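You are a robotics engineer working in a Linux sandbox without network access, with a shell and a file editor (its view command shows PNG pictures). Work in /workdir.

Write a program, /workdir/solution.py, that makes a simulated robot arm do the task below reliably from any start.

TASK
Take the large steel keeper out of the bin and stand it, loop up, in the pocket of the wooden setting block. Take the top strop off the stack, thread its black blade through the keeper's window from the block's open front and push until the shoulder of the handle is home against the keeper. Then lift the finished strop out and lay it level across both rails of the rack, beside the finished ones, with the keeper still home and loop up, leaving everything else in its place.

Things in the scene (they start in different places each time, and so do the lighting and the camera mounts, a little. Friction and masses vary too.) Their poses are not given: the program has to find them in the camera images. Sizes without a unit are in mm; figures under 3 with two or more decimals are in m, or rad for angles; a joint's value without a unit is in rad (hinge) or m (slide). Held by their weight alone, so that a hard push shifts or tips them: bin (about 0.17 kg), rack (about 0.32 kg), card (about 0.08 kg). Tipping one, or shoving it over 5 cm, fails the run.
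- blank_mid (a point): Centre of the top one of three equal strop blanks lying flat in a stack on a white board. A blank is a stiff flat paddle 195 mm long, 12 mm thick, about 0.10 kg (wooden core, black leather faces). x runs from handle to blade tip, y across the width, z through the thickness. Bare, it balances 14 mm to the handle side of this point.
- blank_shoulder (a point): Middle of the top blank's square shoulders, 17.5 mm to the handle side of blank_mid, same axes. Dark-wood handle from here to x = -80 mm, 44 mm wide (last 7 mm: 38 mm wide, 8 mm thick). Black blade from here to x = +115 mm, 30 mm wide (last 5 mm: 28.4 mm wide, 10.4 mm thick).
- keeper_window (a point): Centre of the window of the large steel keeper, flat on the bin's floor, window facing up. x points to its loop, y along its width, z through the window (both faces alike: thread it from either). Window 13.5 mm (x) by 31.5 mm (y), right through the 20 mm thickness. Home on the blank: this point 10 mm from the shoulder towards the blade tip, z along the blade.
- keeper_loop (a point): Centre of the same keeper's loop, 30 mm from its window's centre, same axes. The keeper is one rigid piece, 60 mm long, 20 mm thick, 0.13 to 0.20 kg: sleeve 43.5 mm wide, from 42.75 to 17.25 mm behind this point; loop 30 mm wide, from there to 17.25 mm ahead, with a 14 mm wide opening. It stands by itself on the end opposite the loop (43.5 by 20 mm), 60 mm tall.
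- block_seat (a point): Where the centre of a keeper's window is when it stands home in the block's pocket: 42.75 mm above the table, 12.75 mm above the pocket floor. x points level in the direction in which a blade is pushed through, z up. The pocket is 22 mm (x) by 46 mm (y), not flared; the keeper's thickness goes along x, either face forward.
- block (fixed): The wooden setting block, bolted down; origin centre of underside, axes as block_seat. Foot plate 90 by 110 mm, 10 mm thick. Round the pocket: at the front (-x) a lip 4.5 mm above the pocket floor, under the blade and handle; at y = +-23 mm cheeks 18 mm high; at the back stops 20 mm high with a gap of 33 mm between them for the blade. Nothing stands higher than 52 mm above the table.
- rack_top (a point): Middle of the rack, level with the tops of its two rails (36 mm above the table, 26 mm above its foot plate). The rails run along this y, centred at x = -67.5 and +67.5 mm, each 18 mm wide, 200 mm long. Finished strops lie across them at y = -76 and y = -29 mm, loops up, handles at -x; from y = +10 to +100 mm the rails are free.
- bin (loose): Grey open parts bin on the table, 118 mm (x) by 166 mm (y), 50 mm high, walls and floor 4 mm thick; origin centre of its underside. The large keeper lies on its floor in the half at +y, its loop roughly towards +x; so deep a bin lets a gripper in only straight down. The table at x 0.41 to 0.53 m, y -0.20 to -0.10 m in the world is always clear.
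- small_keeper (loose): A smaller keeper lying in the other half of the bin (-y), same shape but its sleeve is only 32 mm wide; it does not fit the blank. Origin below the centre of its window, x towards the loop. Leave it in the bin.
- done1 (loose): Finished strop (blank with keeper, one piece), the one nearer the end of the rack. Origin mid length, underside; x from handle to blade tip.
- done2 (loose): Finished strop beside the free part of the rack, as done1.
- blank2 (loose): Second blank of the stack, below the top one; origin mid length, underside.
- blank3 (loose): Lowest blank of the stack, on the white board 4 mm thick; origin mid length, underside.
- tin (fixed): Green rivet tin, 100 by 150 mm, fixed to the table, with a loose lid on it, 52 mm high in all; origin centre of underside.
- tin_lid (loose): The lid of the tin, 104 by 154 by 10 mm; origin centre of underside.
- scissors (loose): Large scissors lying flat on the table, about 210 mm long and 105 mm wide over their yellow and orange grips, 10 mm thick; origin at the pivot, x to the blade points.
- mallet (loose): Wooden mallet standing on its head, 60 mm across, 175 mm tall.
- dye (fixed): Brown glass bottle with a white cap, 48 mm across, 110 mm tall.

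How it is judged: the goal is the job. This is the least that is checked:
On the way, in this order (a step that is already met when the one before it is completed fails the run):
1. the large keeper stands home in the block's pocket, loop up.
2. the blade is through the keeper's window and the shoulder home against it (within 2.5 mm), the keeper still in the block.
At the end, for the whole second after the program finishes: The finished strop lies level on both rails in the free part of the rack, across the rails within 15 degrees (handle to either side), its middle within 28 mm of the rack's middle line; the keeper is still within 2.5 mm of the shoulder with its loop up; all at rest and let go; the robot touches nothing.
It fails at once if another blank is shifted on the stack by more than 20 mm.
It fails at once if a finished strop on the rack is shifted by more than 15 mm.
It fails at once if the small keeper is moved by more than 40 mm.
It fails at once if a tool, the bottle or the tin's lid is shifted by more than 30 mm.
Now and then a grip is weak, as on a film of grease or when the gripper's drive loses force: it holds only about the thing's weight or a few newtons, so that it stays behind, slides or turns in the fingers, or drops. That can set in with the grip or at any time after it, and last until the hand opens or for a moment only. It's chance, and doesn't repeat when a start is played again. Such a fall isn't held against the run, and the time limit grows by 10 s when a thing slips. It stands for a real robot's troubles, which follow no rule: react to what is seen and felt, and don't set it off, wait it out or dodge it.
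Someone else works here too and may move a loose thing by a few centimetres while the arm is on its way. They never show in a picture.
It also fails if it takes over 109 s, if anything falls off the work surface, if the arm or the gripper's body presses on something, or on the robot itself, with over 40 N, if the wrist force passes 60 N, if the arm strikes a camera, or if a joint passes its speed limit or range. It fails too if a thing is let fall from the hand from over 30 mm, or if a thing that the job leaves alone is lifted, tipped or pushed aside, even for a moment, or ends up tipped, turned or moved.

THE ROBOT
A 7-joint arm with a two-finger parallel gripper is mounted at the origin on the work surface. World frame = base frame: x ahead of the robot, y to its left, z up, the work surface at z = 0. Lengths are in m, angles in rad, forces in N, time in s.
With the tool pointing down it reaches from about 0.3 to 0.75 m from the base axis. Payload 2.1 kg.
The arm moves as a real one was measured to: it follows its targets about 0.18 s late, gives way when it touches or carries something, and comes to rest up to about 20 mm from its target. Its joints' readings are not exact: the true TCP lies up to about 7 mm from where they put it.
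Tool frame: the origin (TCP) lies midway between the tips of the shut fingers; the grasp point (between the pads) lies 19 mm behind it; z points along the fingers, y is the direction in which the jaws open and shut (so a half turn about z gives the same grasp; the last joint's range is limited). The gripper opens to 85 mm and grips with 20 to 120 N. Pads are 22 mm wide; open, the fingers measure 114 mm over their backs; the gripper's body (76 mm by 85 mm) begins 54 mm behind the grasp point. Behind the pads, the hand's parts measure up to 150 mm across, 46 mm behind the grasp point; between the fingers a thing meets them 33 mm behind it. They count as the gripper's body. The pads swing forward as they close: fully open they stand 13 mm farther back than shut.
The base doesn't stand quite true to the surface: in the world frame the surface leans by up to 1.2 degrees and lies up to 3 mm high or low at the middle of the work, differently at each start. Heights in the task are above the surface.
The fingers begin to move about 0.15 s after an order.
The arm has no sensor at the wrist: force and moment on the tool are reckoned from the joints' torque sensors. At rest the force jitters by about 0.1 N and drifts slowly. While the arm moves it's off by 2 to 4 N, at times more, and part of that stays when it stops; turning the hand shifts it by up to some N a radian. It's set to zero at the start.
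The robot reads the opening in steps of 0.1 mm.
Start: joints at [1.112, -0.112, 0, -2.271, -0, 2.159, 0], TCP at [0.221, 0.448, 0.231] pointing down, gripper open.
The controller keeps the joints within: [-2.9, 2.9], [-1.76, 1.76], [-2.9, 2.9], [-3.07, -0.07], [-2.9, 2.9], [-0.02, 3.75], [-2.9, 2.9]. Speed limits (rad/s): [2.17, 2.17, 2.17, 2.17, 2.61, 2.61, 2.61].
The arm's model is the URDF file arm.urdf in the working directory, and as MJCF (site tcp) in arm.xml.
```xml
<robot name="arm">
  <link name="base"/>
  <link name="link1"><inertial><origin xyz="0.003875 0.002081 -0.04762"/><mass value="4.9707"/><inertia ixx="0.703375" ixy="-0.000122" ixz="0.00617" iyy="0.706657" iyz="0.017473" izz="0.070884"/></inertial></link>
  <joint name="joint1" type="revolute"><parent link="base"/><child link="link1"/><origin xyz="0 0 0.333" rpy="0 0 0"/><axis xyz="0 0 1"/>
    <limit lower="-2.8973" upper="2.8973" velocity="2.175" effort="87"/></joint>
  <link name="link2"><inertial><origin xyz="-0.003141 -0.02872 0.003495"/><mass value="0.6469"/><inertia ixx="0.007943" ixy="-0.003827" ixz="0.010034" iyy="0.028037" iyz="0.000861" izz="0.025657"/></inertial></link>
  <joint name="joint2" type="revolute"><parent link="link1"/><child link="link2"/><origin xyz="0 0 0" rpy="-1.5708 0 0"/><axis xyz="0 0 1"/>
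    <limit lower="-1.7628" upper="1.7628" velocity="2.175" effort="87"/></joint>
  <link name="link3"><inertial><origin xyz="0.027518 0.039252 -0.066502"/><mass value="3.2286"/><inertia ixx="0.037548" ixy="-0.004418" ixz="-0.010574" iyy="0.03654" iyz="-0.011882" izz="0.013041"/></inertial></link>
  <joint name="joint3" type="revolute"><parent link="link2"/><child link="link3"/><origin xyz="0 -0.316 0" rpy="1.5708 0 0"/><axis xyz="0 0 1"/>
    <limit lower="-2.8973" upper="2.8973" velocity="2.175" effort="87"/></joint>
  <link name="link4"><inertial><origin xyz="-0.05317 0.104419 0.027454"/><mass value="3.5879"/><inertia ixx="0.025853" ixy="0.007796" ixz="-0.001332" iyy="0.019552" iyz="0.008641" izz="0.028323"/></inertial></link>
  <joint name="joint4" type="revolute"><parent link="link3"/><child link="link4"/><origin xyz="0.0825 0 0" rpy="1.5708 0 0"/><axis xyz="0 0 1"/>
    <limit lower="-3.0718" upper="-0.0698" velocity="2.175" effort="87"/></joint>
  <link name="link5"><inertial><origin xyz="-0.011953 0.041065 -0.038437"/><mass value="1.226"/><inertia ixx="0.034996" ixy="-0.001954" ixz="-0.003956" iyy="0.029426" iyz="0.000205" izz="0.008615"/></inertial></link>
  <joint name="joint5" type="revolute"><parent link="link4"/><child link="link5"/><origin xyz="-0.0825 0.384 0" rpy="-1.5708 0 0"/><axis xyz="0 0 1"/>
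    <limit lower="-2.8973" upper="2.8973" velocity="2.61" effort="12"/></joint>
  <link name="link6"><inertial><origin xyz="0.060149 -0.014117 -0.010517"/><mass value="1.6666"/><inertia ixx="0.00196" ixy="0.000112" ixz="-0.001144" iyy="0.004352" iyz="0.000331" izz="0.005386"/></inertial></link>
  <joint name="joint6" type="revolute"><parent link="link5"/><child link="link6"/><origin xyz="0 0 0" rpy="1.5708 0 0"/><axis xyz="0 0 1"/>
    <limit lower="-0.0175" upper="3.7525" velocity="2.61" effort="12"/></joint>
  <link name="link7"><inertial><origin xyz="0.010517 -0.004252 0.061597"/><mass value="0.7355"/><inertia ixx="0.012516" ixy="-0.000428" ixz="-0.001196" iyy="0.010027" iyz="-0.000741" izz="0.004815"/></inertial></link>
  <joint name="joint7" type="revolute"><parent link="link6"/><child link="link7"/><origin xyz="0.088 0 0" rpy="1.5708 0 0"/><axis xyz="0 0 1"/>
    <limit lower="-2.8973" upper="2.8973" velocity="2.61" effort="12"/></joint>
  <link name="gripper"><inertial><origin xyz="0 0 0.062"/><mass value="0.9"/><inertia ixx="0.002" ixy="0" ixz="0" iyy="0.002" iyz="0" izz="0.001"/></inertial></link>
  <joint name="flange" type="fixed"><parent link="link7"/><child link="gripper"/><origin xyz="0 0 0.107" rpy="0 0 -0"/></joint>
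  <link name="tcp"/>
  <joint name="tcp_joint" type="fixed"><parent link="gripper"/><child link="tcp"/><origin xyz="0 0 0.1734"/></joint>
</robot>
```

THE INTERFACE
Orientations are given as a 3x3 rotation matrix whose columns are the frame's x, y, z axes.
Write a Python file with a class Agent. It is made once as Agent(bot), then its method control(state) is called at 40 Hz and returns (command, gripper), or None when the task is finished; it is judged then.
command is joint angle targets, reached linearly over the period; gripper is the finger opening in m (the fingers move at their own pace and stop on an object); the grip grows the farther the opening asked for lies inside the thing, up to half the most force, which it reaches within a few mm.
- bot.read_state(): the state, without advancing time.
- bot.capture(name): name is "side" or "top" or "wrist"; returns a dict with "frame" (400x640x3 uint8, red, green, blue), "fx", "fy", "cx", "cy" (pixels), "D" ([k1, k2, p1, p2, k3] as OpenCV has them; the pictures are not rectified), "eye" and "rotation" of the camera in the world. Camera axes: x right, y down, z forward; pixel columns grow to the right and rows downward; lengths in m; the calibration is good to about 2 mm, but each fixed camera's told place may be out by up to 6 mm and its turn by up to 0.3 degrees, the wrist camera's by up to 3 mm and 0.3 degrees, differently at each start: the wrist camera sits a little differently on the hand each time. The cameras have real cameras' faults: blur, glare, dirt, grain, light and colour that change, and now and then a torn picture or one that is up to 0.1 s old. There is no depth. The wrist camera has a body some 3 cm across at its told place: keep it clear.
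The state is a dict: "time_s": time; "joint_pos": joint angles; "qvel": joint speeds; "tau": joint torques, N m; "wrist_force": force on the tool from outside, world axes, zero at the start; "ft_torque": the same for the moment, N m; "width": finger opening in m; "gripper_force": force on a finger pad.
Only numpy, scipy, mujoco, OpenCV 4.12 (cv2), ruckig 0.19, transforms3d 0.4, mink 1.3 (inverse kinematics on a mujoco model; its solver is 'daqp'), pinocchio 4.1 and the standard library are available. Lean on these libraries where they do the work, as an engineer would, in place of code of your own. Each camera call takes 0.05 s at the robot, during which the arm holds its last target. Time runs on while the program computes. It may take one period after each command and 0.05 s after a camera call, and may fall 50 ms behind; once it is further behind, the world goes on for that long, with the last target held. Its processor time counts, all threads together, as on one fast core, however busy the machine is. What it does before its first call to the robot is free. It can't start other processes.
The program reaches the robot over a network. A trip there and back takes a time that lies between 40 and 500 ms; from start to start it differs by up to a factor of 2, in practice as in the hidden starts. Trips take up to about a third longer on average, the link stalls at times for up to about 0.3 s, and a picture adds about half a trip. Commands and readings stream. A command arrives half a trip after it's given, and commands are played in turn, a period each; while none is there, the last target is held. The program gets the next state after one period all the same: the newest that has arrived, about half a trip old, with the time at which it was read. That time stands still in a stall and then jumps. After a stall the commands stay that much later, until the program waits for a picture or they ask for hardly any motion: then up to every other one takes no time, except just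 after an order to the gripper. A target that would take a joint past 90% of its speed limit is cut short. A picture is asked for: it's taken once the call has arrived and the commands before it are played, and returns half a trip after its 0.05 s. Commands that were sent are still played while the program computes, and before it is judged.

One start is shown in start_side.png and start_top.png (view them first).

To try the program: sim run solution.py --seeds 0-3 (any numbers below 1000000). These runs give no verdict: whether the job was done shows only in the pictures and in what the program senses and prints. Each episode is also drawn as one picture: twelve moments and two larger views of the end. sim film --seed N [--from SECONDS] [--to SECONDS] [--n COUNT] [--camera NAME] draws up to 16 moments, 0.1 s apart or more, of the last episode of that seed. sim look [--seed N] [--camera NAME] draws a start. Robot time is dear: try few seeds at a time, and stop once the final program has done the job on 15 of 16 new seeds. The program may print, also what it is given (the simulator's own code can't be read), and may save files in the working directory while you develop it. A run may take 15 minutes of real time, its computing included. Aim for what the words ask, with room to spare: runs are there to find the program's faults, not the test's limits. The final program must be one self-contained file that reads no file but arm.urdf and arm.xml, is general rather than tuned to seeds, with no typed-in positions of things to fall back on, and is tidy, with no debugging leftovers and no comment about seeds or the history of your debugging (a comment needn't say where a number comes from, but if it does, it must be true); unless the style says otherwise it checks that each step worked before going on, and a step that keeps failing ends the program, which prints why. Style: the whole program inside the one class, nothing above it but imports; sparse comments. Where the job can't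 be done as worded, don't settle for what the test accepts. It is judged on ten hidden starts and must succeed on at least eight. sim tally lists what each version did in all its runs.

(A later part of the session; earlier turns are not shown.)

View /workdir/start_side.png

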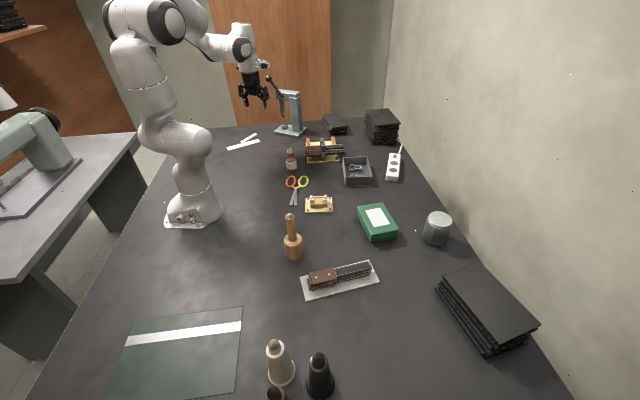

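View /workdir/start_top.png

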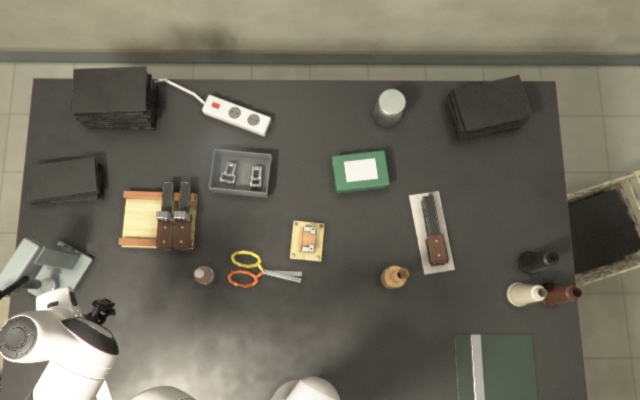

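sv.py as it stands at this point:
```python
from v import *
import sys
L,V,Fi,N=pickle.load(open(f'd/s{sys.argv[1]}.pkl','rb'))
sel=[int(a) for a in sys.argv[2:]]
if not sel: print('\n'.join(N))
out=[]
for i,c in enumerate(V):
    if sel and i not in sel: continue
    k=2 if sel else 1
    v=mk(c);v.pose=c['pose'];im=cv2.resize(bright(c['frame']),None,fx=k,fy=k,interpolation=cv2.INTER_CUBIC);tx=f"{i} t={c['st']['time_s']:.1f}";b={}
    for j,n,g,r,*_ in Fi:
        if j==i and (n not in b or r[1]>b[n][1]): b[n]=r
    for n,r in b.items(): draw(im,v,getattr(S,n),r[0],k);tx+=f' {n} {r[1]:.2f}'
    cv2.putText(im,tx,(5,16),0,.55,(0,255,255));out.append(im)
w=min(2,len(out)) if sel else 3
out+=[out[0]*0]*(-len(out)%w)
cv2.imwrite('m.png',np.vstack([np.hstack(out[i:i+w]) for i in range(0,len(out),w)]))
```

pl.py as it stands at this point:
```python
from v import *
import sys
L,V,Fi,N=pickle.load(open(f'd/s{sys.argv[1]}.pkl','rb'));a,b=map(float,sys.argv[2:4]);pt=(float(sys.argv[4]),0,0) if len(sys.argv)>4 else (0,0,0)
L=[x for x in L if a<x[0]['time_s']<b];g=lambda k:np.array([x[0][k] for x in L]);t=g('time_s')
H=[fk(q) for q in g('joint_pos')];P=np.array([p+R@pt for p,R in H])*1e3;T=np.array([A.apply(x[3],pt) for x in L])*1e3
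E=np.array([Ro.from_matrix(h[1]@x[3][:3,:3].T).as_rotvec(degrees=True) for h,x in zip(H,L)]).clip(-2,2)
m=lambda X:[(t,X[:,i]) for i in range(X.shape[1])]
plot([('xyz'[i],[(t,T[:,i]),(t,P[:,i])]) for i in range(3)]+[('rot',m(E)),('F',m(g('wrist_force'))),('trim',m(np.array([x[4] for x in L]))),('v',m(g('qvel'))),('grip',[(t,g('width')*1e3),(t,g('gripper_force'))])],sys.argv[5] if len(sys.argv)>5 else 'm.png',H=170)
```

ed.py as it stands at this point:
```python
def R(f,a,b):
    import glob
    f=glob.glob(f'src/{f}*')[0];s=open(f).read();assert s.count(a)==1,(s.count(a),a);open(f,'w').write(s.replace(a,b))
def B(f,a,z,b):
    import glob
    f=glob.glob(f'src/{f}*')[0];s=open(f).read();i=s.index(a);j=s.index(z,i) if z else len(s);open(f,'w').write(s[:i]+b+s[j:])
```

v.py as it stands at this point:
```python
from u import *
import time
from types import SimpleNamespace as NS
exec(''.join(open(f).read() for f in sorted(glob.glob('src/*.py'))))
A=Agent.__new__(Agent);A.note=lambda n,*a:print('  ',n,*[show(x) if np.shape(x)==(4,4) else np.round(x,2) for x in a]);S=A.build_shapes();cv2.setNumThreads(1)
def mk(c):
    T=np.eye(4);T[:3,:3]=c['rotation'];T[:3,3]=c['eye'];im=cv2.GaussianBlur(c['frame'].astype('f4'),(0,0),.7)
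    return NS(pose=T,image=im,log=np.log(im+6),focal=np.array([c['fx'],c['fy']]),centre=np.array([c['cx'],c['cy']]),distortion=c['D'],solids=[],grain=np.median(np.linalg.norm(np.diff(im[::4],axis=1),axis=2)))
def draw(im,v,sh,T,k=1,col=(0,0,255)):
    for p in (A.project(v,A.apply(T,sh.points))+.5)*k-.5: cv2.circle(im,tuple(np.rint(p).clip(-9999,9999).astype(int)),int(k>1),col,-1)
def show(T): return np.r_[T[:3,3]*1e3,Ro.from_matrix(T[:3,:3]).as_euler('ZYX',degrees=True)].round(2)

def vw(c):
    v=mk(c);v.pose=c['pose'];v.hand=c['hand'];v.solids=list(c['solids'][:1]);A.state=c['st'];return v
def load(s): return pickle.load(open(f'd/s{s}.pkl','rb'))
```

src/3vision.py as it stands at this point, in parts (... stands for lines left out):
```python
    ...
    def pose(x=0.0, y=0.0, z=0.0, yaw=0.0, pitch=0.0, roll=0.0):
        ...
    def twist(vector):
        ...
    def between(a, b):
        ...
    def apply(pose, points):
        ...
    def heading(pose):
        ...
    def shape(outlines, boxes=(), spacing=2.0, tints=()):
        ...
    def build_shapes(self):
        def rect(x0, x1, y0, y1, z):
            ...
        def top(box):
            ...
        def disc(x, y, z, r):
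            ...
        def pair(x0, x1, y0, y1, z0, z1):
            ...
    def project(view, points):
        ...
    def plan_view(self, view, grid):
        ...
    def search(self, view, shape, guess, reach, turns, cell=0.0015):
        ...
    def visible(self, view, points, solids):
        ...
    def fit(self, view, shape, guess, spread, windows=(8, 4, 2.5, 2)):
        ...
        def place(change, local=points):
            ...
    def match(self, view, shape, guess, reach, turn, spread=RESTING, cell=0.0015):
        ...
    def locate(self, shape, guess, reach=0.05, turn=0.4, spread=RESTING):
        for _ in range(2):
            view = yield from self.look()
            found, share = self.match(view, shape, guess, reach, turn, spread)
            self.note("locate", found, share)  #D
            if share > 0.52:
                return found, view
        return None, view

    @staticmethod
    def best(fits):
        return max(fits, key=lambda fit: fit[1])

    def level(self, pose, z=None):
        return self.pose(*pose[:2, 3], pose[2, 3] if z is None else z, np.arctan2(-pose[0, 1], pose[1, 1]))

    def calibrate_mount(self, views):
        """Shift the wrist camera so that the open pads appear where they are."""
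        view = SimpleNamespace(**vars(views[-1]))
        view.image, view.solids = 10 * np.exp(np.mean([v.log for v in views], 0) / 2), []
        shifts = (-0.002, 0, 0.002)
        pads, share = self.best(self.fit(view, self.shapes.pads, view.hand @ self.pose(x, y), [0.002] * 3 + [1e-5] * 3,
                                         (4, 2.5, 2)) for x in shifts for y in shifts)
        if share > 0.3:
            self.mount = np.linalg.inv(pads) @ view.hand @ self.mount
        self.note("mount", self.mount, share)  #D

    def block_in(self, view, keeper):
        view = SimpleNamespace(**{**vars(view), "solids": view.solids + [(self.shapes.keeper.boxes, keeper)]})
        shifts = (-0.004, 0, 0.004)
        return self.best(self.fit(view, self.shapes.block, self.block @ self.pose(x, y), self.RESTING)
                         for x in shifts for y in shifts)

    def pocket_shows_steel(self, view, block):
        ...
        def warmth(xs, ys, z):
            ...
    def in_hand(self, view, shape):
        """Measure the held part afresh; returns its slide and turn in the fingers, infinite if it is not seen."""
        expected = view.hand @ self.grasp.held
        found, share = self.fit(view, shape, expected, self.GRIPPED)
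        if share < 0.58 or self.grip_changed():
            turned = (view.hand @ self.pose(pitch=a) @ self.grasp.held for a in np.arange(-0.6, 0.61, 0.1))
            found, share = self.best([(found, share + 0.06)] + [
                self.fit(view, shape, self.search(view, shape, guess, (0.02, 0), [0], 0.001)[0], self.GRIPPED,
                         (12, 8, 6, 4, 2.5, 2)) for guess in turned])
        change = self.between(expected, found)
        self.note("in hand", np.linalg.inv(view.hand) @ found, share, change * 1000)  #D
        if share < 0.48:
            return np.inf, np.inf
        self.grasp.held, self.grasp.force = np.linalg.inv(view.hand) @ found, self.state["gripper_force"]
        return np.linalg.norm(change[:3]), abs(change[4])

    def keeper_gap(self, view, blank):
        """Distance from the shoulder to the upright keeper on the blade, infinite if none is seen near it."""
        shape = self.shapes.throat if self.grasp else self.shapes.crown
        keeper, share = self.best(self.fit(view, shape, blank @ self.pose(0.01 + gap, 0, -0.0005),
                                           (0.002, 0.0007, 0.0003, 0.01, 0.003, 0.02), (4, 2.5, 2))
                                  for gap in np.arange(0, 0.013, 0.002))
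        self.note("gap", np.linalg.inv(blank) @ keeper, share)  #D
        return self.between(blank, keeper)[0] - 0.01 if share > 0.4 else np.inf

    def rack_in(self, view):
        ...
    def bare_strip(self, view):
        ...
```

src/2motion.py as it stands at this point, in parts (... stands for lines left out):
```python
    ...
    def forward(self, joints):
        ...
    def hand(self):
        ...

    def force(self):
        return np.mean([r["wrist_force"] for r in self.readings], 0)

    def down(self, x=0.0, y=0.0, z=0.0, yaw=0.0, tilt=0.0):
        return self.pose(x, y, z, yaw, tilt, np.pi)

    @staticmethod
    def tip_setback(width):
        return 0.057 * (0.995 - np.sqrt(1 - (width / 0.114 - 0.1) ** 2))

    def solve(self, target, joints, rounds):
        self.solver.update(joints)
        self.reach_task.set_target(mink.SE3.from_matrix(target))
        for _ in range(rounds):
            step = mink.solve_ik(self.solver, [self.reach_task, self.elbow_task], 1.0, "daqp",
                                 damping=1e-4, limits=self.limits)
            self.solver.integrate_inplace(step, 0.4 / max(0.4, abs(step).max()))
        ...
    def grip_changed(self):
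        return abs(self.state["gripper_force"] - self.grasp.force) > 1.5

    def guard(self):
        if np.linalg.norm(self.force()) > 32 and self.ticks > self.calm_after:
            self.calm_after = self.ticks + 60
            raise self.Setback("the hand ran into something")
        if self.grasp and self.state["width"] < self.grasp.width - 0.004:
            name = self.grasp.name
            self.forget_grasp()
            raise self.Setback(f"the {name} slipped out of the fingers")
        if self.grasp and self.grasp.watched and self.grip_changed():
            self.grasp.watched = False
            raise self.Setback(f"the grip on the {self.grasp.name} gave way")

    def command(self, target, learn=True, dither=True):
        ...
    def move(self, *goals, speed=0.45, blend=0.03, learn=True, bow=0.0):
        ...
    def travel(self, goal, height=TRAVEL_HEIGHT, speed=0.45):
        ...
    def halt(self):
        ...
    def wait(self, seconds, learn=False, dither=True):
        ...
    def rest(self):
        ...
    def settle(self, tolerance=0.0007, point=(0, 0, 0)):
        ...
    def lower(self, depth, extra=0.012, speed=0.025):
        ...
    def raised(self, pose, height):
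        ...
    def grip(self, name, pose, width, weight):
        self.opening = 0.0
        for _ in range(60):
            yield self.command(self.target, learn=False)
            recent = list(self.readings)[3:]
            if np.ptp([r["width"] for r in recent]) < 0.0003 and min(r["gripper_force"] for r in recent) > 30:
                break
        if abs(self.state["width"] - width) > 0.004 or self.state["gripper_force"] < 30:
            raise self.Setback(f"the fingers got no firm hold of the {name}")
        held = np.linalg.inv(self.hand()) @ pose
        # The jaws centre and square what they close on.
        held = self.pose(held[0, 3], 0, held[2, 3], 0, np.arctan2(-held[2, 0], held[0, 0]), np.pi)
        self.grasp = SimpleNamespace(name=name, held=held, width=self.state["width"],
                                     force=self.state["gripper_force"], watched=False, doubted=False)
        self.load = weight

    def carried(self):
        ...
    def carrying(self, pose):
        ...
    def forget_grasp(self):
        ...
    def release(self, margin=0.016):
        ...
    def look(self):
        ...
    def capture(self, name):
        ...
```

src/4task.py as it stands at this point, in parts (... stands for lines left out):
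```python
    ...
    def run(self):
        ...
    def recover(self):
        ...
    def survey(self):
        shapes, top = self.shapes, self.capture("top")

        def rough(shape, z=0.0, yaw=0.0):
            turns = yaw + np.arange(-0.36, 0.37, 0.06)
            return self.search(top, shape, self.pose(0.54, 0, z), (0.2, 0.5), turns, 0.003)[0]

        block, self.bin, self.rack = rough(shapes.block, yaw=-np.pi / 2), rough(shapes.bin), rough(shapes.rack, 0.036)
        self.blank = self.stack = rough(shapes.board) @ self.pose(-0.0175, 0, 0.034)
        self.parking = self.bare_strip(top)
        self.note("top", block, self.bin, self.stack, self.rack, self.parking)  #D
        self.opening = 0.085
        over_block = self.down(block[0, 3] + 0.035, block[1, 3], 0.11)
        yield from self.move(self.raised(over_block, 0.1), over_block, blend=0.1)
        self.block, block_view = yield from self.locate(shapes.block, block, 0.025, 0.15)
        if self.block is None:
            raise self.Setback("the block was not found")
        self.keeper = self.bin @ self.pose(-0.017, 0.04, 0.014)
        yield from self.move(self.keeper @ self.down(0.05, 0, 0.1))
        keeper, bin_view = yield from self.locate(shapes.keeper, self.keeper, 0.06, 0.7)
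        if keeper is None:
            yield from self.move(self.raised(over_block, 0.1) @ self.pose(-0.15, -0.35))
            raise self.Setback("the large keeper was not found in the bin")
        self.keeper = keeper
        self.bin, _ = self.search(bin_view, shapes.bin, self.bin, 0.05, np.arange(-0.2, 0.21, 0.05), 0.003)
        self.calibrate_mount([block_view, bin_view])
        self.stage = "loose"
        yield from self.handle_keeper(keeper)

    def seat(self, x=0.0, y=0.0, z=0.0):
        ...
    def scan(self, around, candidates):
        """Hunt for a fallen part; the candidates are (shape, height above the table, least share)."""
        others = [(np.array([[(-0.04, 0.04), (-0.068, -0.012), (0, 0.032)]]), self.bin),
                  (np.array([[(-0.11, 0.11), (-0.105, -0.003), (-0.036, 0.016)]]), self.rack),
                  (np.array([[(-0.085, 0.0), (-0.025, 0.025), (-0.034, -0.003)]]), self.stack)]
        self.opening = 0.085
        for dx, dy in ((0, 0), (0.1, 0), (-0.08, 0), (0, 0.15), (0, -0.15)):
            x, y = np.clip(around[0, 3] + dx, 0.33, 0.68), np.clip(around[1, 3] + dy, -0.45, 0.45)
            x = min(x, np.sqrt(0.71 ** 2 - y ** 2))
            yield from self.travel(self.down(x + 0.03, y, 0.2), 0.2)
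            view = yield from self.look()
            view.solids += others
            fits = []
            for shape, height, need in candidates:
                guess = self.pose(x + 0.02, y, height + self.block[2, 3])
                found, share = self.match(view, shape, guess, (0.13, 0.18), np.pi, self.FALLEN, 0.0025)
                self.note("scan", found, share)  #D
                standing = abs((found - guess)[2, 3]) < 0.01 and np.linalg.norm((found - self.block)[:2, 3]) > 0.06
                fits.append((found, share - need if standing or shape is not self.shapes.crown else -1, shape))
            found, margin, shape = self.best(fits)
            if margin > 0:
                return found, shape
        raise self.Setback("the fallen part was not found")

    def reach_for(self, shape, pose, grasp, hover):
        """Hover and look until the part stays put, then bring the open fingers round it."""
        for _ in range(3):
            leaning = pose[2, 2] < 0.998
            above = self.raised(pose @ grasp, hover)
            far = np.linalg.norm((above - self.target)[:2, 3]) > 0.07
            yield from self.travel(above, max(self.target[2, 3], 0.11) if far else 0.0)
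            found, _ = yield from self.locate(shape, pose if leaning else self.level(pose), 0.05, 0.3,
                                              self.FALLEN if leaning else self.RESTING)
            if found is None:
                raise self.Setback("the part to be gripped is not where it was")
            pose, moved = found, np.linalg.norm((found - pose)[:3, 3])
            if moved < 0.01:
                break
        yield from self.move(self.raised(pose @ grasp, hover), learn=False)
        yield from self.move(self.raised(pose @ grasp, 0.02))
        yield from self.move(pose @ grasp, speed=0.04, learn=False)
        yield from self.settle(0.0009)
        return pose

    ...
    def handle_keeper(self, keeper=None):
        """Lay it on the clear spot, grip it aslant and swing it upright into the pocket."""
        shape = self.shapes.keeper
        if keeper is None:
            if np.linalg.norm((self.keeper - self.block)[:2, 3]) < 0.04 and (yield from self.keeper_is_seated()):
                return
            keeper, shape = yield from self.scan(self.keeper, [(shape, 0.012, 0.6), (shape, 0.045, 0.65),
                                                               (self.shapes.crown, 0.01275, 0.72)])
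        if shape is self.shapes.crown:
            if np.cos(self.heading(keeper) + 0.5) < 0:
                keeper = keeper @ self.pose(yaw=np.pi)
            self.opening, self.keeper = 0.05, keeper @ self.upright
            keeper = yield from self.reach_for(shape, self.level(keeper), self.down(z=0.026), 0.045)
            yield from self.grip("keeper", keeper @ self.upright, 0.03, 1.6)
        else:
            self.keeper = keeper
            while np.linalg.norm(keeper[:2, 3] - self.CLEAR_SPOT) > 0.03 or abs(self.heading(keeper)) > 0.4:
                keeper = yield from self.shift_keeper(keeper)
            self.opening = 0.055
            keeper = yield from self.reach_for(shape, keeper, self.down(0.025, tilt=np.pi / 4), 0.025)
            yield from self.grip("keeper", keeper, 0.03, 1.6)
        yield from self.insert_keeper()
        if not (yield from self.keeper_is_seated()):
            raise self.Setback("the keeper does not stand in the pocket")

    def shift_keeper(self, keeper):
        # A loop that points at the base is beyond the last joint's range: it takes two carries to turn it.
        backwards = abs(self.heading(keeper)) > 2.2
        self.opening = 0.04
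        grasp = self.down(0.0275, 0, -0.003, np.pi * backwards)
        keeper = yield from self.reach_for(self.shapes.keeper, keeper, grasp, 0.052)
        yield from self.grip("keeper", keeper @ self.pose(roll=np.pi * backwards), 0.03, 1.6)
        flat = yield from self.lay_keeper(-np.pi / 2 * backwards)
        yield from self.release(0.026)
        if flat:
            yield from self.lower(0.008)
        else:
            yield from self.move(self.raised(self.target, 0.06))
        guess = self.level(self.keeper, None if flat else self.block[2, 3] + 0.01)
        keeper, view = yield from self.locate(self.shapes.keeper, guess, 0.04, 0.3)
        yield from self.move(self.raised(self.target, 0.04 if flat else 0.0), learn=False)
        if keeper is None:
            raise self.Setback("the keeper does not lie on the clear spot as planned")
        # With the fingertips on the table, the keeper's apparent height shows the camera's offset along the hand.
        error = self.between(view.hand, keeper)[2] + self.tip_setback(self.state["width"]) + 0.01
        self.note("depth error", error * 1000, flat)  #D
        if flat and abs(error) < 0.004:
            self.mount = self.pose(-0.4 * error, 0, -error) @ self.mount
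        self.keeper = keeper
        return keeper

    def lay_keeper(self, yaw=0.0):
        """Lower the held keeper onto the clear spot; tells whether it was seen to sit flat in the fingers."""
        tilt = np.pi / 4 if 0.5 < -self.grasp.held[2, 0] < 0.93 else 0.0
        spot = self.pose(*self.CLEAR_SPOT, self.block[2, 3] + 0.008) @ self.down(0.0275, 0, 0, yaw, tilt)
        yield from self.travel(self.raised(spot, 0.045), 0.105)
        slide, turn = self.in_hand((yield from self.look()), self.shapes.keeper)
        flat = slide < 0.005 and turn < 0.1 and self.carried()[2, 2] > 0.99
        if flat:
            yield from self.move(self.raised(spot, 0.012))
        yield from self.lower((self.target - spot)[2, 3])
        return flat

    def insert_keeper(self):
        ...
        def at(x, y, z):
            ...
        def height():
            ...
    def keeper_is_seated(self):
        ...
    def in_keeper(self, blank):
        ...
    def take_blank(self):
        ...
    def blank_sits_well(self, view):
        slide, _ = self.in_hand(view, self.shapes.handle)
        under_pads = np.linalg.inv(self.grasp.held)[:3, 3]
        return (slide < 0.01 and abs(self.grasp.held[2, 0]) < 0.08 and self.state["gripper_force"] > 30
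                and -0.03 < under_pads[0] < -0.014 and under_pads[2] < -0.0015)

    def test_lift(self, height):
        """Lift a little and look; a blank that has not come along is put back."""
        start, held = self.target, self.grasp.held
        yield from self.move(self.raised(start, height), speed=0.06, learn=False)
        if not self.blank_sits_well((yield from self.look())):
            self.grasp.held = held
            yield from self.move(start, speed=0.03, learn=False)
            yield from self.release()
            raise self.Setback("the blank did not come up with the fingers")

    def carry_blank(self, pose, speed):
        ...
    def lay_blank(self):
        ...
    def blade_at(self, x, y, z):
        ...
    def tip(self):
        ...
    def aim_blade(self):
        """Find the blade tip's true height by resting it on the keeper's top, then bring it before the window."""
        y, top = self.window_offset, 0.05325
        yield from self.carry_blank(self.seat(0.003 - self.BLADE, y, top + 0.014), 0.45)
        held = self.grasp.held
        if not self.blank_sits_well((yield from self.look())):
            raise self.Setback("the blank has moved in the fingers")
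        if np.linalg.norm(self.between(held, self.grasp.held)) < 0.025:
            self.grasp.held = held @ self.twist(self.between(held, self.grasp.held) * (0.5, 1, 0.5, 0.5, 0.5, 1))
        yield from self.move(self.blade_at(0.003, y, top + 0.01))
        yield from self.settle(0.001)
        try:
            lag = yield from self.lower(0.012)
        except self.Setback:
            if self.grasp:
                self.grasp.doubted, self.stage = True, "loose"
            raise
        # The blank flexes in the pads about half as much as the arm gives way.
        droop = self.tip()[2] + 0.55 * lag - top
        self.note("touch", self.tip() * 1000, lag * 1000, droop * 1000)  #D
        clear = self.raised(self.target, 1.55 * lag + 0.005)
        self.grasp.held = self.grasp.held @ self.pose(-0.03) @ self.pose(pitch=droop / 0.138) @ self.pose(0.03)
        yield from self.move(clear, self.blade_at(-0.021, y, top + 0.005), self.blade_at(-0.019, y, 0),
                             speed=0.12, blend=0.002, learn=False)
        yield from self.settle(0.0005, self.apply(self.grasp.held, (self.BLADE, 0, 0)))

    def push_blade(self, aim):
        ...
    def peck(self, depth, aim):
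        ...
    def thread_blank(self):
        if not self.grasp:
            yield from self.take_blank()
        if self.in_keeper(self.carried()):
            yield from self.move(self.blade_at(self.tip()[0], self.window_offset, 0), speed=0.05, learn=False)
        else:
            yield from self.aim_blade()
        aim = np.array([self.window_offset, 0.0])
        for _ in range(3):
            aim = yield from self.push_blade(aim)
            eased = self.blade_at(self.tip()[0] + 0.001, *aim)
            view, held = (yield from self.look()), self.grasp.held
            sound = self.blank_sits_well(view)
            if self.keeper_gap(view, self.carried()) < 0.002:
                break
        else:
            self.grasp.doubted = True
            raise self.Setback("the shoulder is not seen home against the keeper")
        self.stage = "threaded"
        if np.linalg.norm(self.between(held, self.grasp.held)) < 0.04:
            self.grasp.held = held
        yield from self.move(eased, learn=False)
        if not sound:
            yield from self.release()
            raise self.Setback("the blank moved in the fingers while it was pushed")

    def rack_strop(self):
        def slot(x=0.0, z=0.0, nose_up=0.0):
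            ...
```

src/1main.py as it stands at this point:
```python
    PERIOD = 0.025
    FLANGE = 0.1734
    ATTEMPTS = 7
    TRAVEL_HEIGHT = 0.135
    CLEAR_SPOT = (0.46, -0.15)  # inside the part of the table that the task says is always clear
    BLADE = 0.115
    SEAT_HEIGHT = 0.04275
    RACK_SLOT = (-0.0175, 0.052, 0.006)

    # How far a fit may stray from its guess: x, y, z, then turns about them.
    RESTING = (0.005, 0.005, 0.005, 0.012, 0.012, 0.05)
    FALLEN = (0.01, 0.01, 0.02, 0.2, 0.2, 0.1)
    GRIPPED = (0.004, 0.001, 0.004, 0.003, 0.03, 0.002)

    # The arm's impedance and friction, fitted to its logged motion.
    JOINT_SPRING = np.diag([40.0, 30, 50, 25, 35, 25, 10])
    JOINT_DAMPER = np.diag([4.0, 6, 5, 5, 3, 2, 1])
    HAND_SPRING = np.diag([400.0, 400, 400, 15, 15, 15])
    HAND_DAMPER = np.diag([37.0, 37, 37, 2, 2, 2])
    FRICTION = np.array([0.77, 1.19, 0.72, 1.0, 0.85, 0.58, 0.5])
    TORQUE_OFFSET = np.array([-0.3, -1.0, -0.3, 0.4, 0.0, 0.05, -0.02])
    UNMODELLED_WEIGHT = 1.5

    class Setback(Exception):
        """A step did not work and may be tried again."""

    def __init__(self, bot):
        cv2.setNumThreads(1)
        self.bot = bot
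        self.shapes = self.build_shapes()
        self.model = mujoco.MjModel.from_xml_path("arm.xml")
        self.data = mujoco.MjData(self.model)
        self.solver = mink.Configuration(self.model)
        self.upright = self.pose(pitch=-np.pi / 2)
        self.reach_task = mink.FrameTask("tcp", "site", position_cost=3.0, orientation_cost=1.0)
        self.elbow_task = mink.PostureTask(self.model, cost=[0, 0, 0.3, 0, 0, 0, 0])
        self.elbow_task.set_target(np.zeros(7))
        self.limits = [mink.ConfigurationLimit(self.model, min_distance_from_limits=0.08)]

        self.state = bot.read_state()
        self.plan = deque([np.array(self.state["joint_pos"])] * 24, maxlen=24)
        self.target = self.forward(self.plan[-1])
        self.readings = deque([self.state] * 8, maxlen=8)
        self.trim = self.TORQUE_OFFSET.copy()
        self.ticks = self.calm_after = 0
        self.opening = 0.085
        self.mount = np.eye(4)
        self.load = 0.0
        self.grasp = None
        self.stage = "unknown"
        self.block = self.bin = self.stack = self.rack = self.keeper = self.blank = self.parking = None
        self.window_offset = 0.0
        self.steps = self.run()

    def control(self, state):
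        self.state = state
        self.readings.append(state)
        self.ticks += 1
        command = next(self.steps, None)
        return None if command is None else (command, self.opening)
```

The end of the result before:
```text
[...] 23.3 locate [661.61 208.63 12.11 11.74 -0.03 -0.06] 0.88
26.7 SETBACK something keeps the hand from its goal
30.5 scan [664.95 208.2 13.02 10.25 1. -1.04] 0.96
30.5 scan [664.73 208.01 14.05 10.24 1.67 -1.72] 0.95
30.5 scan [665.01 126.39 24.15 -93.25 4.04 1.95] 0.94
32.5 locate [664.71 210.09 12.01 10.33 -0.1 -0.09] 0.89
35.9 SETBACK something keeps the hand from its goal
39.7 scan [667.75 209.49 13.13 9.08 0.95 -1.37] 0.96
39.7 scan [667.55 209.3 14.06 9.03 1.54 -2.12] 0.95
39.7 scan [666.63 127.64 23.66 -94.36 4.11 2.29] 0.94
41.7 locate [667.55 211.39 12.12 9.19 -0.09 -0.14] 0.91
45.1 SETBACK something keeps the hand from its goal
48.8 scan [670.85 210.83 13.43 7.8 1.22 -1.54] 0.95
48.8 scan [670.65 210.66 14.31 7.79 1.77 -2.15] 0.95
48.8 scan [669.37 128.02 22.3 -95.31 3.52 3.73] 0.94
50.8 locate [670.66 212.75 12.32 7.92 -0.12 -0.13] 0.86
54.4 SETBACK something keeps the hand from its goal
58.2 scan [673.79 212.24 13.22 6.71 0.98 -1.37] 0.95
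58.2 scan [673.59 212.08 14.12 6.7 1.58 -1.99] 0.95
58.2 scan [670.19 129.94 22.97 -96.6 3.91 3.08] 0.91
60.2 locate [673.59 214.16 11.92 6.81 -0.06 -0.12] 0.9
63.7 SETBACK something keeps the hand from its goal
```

```bash
cd /workdir; python sv.py 9 3 5; python pl.py 9 6 19 0 m2.png; sim film --seed 9 --from 15 --to 17 --n 2 --camera wrist
```

View /workdir/m.png

View /workdir/m2.png

```text
picture: /workdir/pics/part_0_9.png
```

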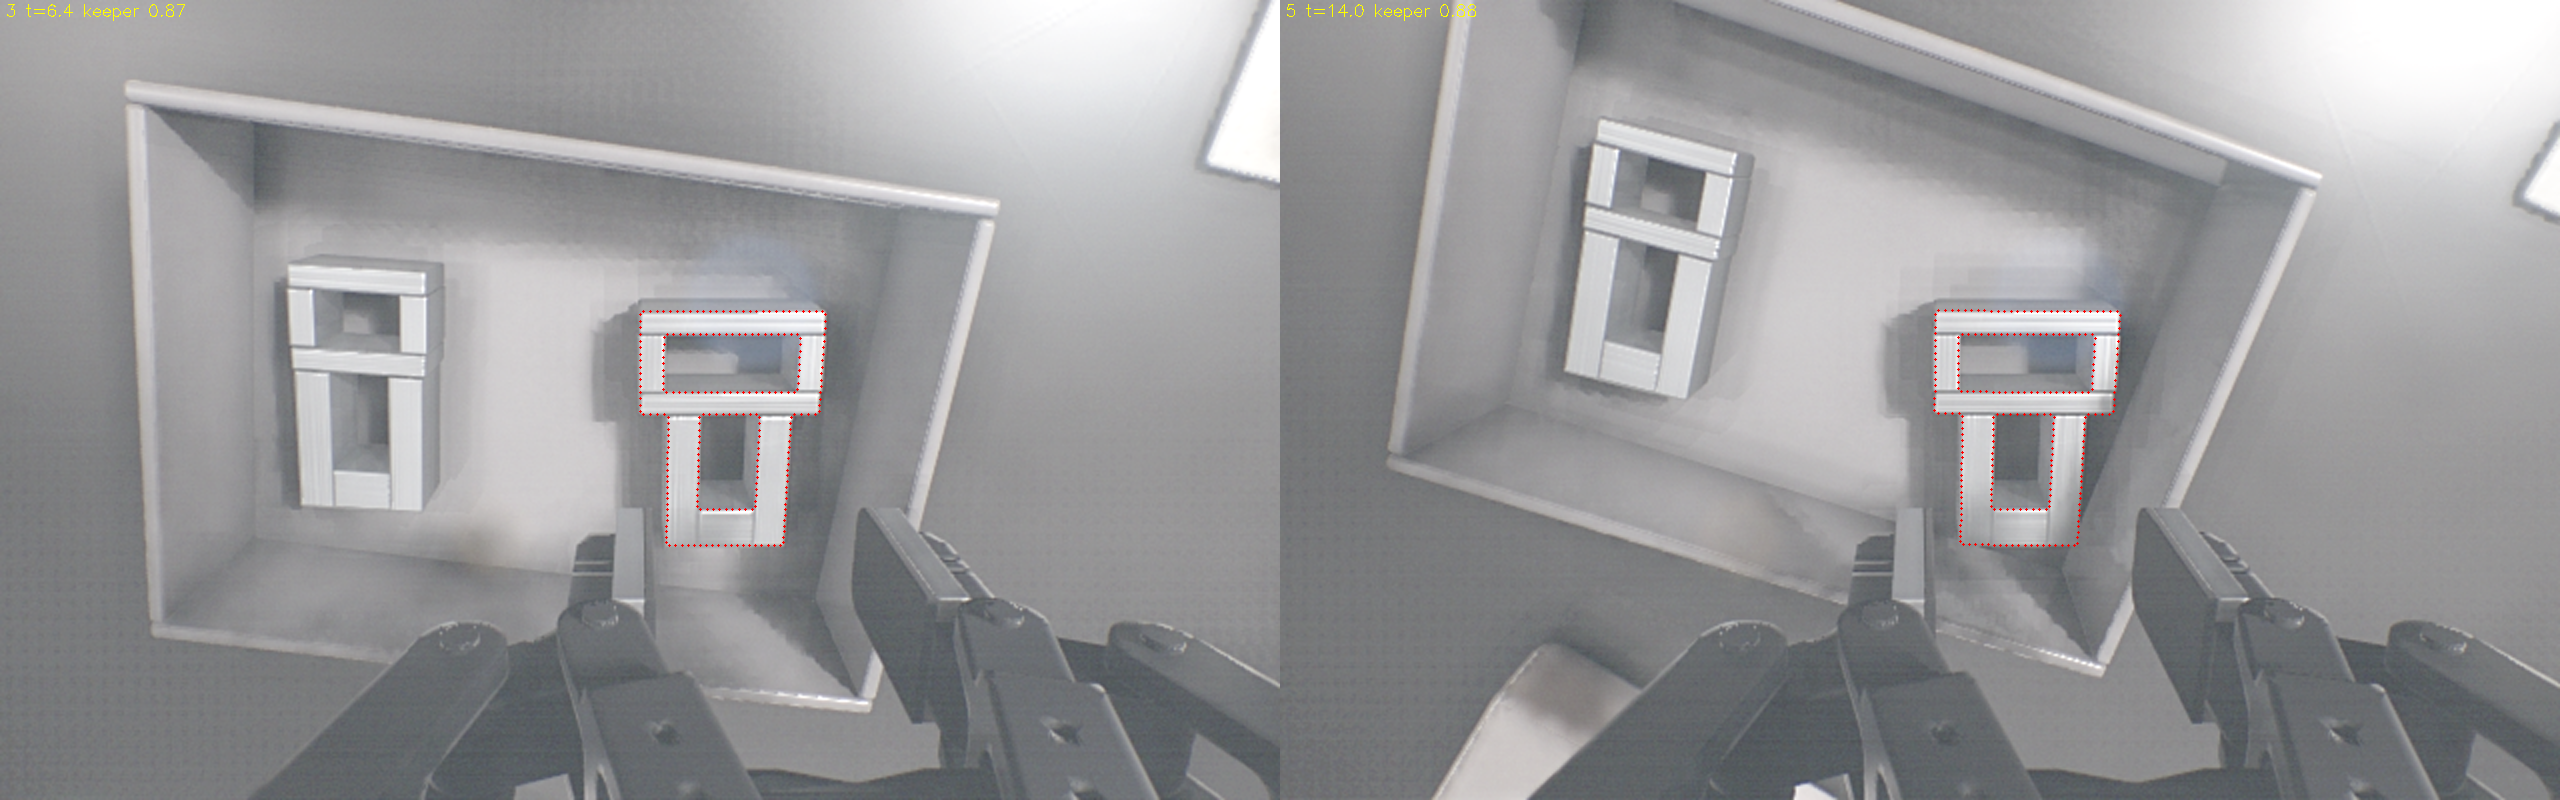

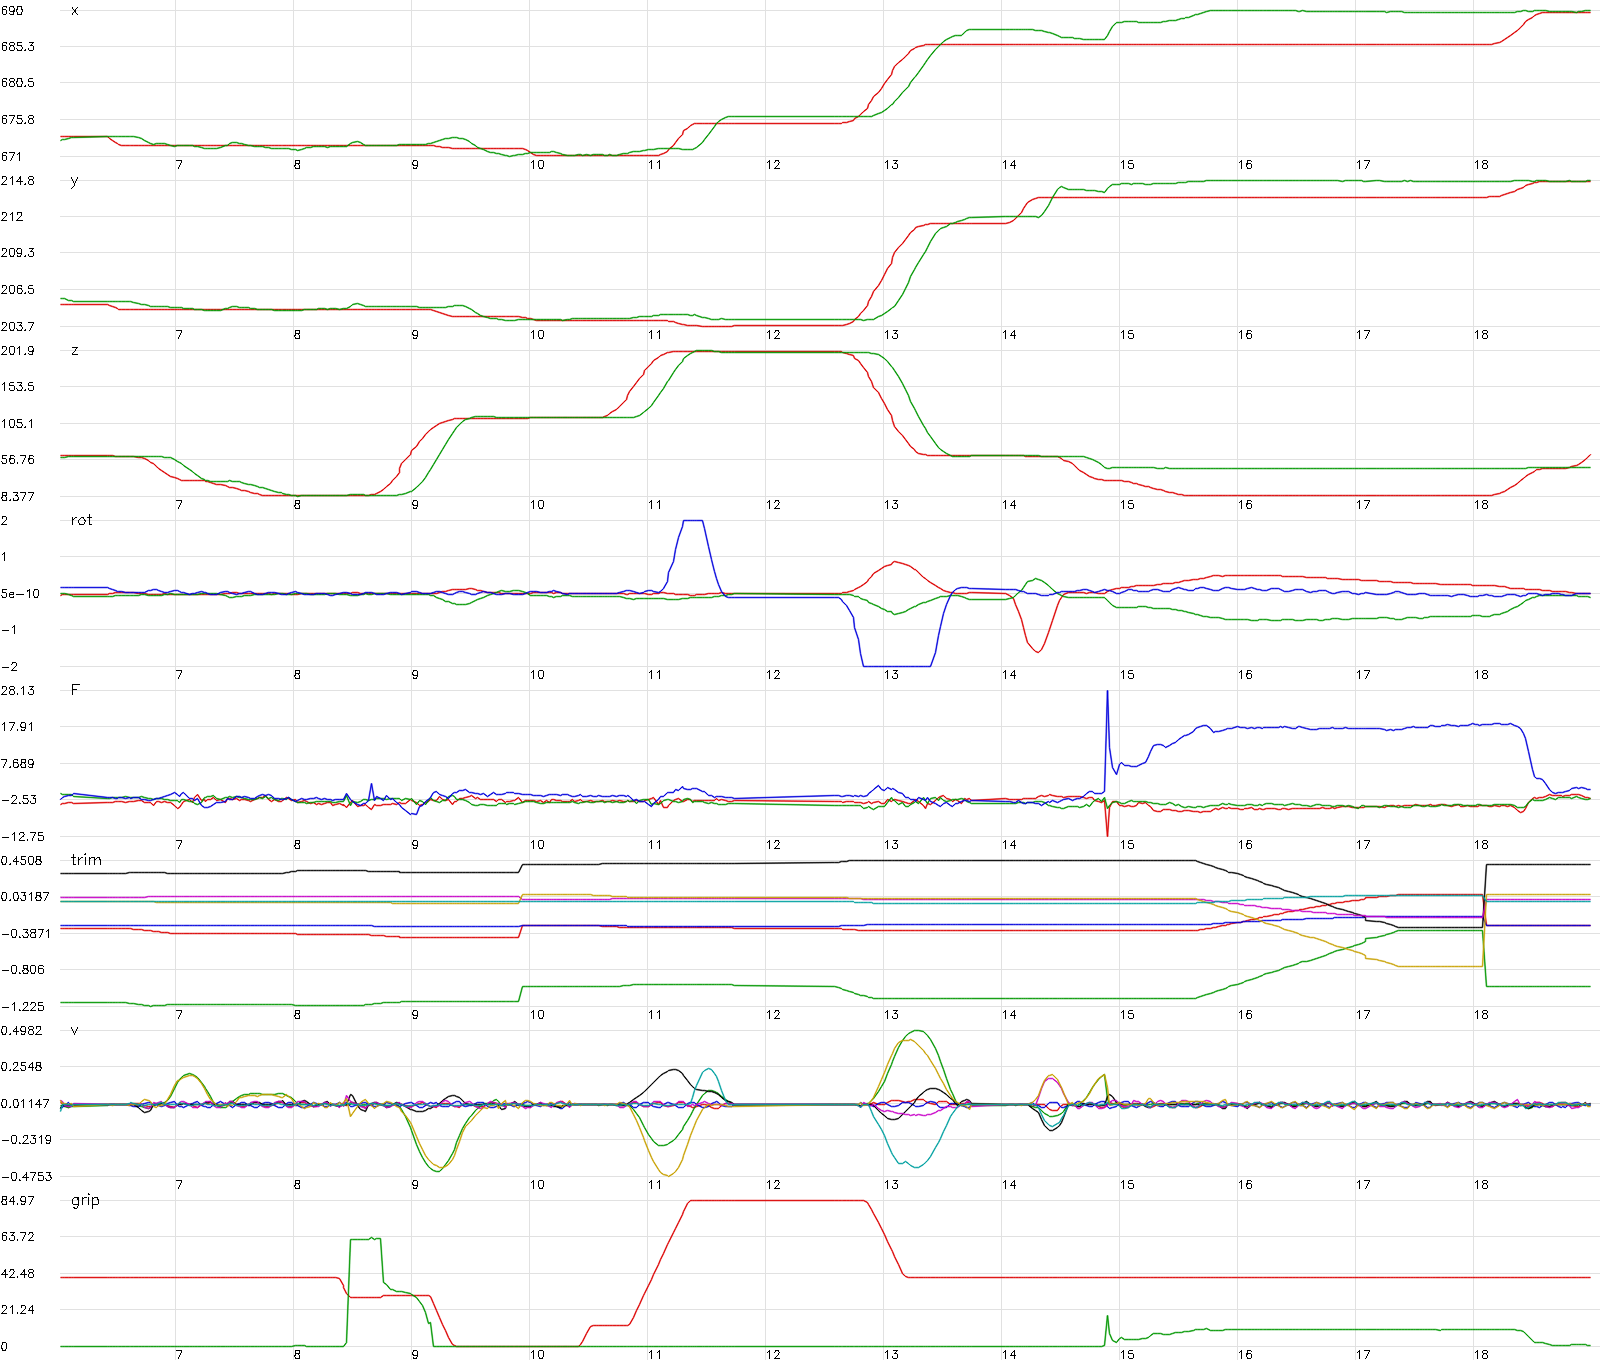

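```bash
cd /workdir; python - <<'E'
from ed import *
R(3,"        shape = self.shapes.throat if self.grasp else self.shapes.crown\n","        shape, view = (self.shapes.throat, self.masked(view, [])) if self.grasp else (self.shapes.crown, view)\n")
R(3,"    def level(",'''    @staticmethod
    def masked(view, solids):
        return SimpleNamespace(**{**vars(view), "solids": solids})

    def level(''')
R(3,'''SimpleNamespace(**{**vars(view), "solids": view.solids + [(self.shapes.keeper.boxes, keeper)]})''',"self.masked(view, view.solids + [(self.shapes.keeper.boxes, keeper)])")
B(3,"        view = SimpleNamespace(**vars(views[-1]))","        shifts",'''        view = self.masked(views[-1], [])
        view.image = 10 * np.exp(np.mean([v.log for v in views], 0) / 2)
''')
R(3,"            board=","            rim=self.shape([rect(-59, 59, -83, 83, 49), rect(-55, 55, -79, 79, 49)], spacing=4.0),\n            board=")
R(3,"    def block_in(",'''    def update_bin(self, view):
        found, share = self.match(view, self.shapes.rim, self.bin, 0.05, 0.16, cell=0.002)
        self.note("bin", found, share)  #D
        if share > 0.4:
            self.bin = self.level(found)

    def block_in(''')
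R(3,'''        self.grasp.held, self.grasp.force = np.linalg.inv(view.hand) @ found, self.state["gripper_force"]
        return np.linalg.norm(change[:3]), abs(change[4])
''','''        slide, turn = np.linalg.norm(change[:3]), abs(change[4])
        if slide < 0.003 and turn < 0.03 and not self.grip_changed():
            # Depth and pitch are hard to see from the hand; a calm grip has kept them.
            change *= (1, 1, 0.3, 0, 0, 1)
        self.grasp.held = self.grasp.held @ self.twist(change)
        self.grasp.force, self.grasp.shaken = self.state["gripper_force"], False
        return slide, turn
''')
R(2,'''        return abs(self.state["gripper_force"] - self.grasp.force) > 1.5
''','''        return self.grasp.shaken or abs(self.state["gripper_force"] - self.grasp.force) > 2
''')
R(2,'''        if self.grasp and self.grasp.watched''','''        if self.grasp and self.state["gripper_force"] < self.FIRM:
            self.grasp.shaken = True
        if self.grasp and self.grasp.watched''')
R(1,"    BLADE =","    FIRM = 48  # least pad force of a sound grip, N\n    BLADE =")
R(2,"for r in recent) > 30:","for r in recent) > 10:")
R(2,'''self.state["gripper_force"] < 30:''','''self.state["gripper_force"] < self.FIRM:''')
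R(4,'''self.state["gripper_force"] > 30''','''self.state["gripper_force"] > self.FIRM''')
B(2,"        # The jaws centre","        self.load = weight",'''        if held[0, 0] > 0.5:
            # The jaws centre and square what they close on.
            held = self.pose(held[0, 3], 0, held[2, 3], 0, np.arctan2(-held[2, 0], held[0, 0]), np.pi)
        self.grasp = SimpleNamespace(name=name, held=held, width=self.state["width"], force=self.state["gripper_force"],
                                     shaken=False, watched=False, doubted=False)
''')
R(2,"self.grasp.width - 0.004","self.grasp.width - 0.003")
B(4,"        self.bin, _ = self.search","        self.calibrate_mount","        self.update_bin(bin_view)\n")
B(4,"        others = [","        self.opening = 0.085\n        for dx","")
B(4,"            view.solids += others","            found, margin, shape",'''            if np.hypot(x - self.bin[0, 3], y - self.bin[1, 3]) < 0.1:
                self.update_bin(view)
            view.solids += [(np.array([[(-0.11, 0.11), (-0.105, -0.003), (-0.036, 0.016)]]), self.rack),
                            (np.array([[(-0.085, 0.0), (-0.025, 0.025), (-0.034, -0.003)]]), self.stack)]
            fits = []
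            for shape, height, need in candidates:
                guess = self.pose(x + 0.02, y, height + self.block[2, 3])
                found, share = self.match(view, shape, guess, (0.13, 0.18), np.pi, self.FALLEN, 0.0025)
                self.note("scan", found, share)  #D
                fits.append((found, -1 if self.is_lookalike(shape, found) else share - need, shape))
''')
R(4,"    def reach_for(",'''    def is_lookalike(self, shape, found):
        """Could this fit be of the small keeper, the block's caps, a finished strop or the next blank?"""
        if shape is self.shapes.handle:
            x, y, z = self.between(self.stack, found)[:3]
            next_blank = np.hypot(x, y) < 0.02 and -0.03 < z < -0.007
            x, y, _ = self.between(self.rack, found)[:3]
            return next_blank or abs(x) < 0.05 and -0.1 < y < -0.01
        if shape is self.shapes.crown:
            if abs(found[2, 3] - 0.013) > 0.015 or np.linalg.norm((found - self.block)[:2, 3]) < 0.06:
                return True
        x, y, _ = self.between(self.bin, found)[:3]
        return abs(x) < 0.05 and -0.075 < y < -0.02

    def reach_for(''')
R(4,"            above = self.raised(pose @ grasp, hover)\n","            pose = pose if leaning else self.level(pose)\n            above = self.raised(pose @ grasp, hover)\n")
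R(4,"""shape, pose if leaning else self.level(pose), 0.05, 0.3,
                                              self.FALLEN""","shape, pose, 0.05, 0.3, self.FALLEN")
B(4,"    def shift_keeper(","        if flat:\n            yield from self.lower(0.008)",'''    def clearance(self, hand, opening):
        """Least distance, seen from above, between the open fingers and the things beside which a keeper may lie."""
        across = opening / 2 + np.linspace(0, 0.014, 6)
        fingers = self.apply(hand, [(x, s * y, 0) for x in np.linspace(-0.011, 0.011, 7) for y in across for s in (-1, 1)])
        walls = [(57, 0, 2, 83), (-57, 0, 2, 83), (0, 81, 59, 2), (0, -81, 59, 2), (0, -42, 30, 18)]
        gaps = []
        for pose, boxes in ((self.bin, walls), (self.block, [(4, 0, 45, 55)]), (self.rack, [(0, 0, 80, 100)])):
            local = self.apply(np.linalg.inv(pose), fingers)[:, :2]
            gaps += [(abs(local - box[:2]) - box[2:]).max(1).min() for box in np.array(boxes) / 1000]
        return min(gaps)

    def grip_keeper(self, keeper, width=0.03):
        """Grip it and lift it a little; if the grip weakens it is put back and gripped again."""
        start, self.keeper = self.target, keeper
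        yield from self.grip("keeper", keeper, width, 1.6)
        yield from self.move(self.raised(start, 0.01), speed=0.03, learn=False)
        yield from self.wait(0.25)
        if self.grasp.shaken:
            yield from self.move(start, speed=0.025, learn=False)
            yield from self.wait(0.2)
            yield from self.release(0.008)
            raise self.Setback("the keeper did not come up soundly")

    def shift_keeper(self, keeper):
        # Place along the keeper, turn of the jaws, width, opening; the last two put one finger in the window.
        options = [(0.0275, 0, 0.03, 0.039), (0.002, 0, 0.0435, 0.052)]
        options += [(x, turn, width, width + 0.007) for turn in (np.pi / 2, -np.pi / 2)
                    for x, width in ((0.01725, 0.06), (0.027, 0.0405), (-0.00975, 0.006))]

        def merit(option):
            hand = keeper @ self.down(option[0], yaw=option[1])
            return abs(self.heading(hand)) < 2.2, min(self.clearance(hand, option[3]), 0.0005)

        self.note("clearance", [round(1000 * self.clearance(keeper @ self.down(o[0], yaw=o[1]), o[3])) for o in options])  #D
        x, turn, width, self.opening = max(options, key=merit)
        grasp = self.down(x, 0, (-0.0005 if turn else -0.0025) - self.tip_setback(width), turn)
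        keeper = yield from self.reach_for(self.shapes.keeper, keeper, grasp, 0.052)
        yield from self.grip_keeper(keeper, width)
        flat = (yield from self.lay_keeper(turn)) and width == 0.03
        yield from self.release(0.009 if turn else 0.026)
''')
R(4,'''yield from self.grip("keeper", keeper @ self.upright, 0.03, 1.6)''',"yield from self.grip_keeper(keeper @ self.upright)")
R(4,'''yield from self.grip("keeper", keeper, 0.03, 1.6)''',"yield from self.grip_keeper(keeper)")
R(4,"""        spot = self.pose(*self.CLEAR_SPOT, self.block[2, 3] + 0.008) @ self.down(0.0275, 0, 0, yaw, tilt)
""","""        along = np.linalg.inv(self.grasp.held)[0, 3]
        spot = self.pose(*self.CLEAR_SPOT, self.block[2, 3] + 0.008) @ self.down(along, 0, 0, yaw, tilt)
""")
R(4,"self.lower((self.target - spot)[2, 3])","self.lower((self.target - spot)[2, 3] + 0.003)")
R(4,"self.lower(0.008)","self.lower(0.005)")
B(4,"        held = self.grasp.held\n        if not self.blank_sits","        if not self.blank_sits_well((yield from self.look())):\n            raise self.Setback(\"the blank has moved","")
B(4,"        if np.linalg.norm(self.between(held, self.grasp.held)) < 0.025","        yield from self.move(self.blade_at(0.003, y, top + 0.01))","")
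B(4,"        if np.linalg.norm(self.between(held, self.grasp.held)) < 0.04","        yield from self.move(eased","")
R(4,"view, held = (yield from self.look()), self.grasp.held","view = yield from self.look()")
R(4,"            sound = self.blank_sits_well(view)\n","            calm = not self.grasp.shaken\n            sound = self.blank_sits_well(view) and calm\n")
R(4,"        if not self.blank_sits_well((yield from self.look())):\n            self.grasp.held = held","        view = yield from self.look()\n        if self.grasp.shaken or not self.blank_sits_well(view):\n            self.grasp.held = held")
E
cat > t5.py <<'E'
from v import *
A.shapes=S
for s in (1,3,4,5,6,7,8,9):
    L,V,Fi,N=load(s);F={(j,n):(g,r) for j,n,g,r,*_ in Fi};K=F[2,'keeper'][1][0]
    A.bin=A.search(mk(V[0]),S.bin,A.pose(.54,0,0),(.2,.5),np.arange(-.36,.37,.06),.003)[0];A.update_bin(vw(V[2]));A.block=A.rack=np.eye(4)
    print(s,show(np.linalg.inv(A.bin)@K),A.clearance(K@A.down(.0275),.039))
    f=np.array([x[0]['gripper_force'] for x in L]);print('   ',np.histogram(f,[5,20,30,40,45,50,55,60,70,100])[0])
E
python t5.py | grep -v bin
```

```text
1 [-10.85  39.54  10.2    5.88   0.01  -0.07] 0.0021903031921572964
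    [   5    1    1    0    0    0    0 1395    0]
3 [-13.63  40.3   10.67  -0.91   0.06  -0.02] 0.005461240357878304
    [   3    0    0    1    0    0    0 1368    0]
4 [-12.63  37.3   11.8   -2.31  -0.02  -0.09] 0.008896782630704913
    [ 11   1   0   0   0   0   0 750   0]
5 [-12.38  37.37  13.28   5.11   0.09  -0.02] 0.004841242050730098
    [   4  123   86    2    0    3    2 1924    0]
6 [-13.65  38.97  16.78   5.71  -0.3   -0.12] 0.0028653444718578936
    [   3    4    0    1    0    0    1 1223    0]
7 [-13.49  41.14  17.26   2.52  -0.57  -0.17] 0.0027005196109189823
    [  24   12    1    1    1    1    1 2358    0]
8 [-16.54  42.05  12.04  -2.19  -0.06  -0.02] 0.004102676174106328
    [  12   19  192    1    2    0    1 2040    0]
9 [-14.42  40.85  12.63   7.36   0.06  -0.04] -5.588819802128039e-06
    [749   5  11   0   0   0   0  11   0]
```

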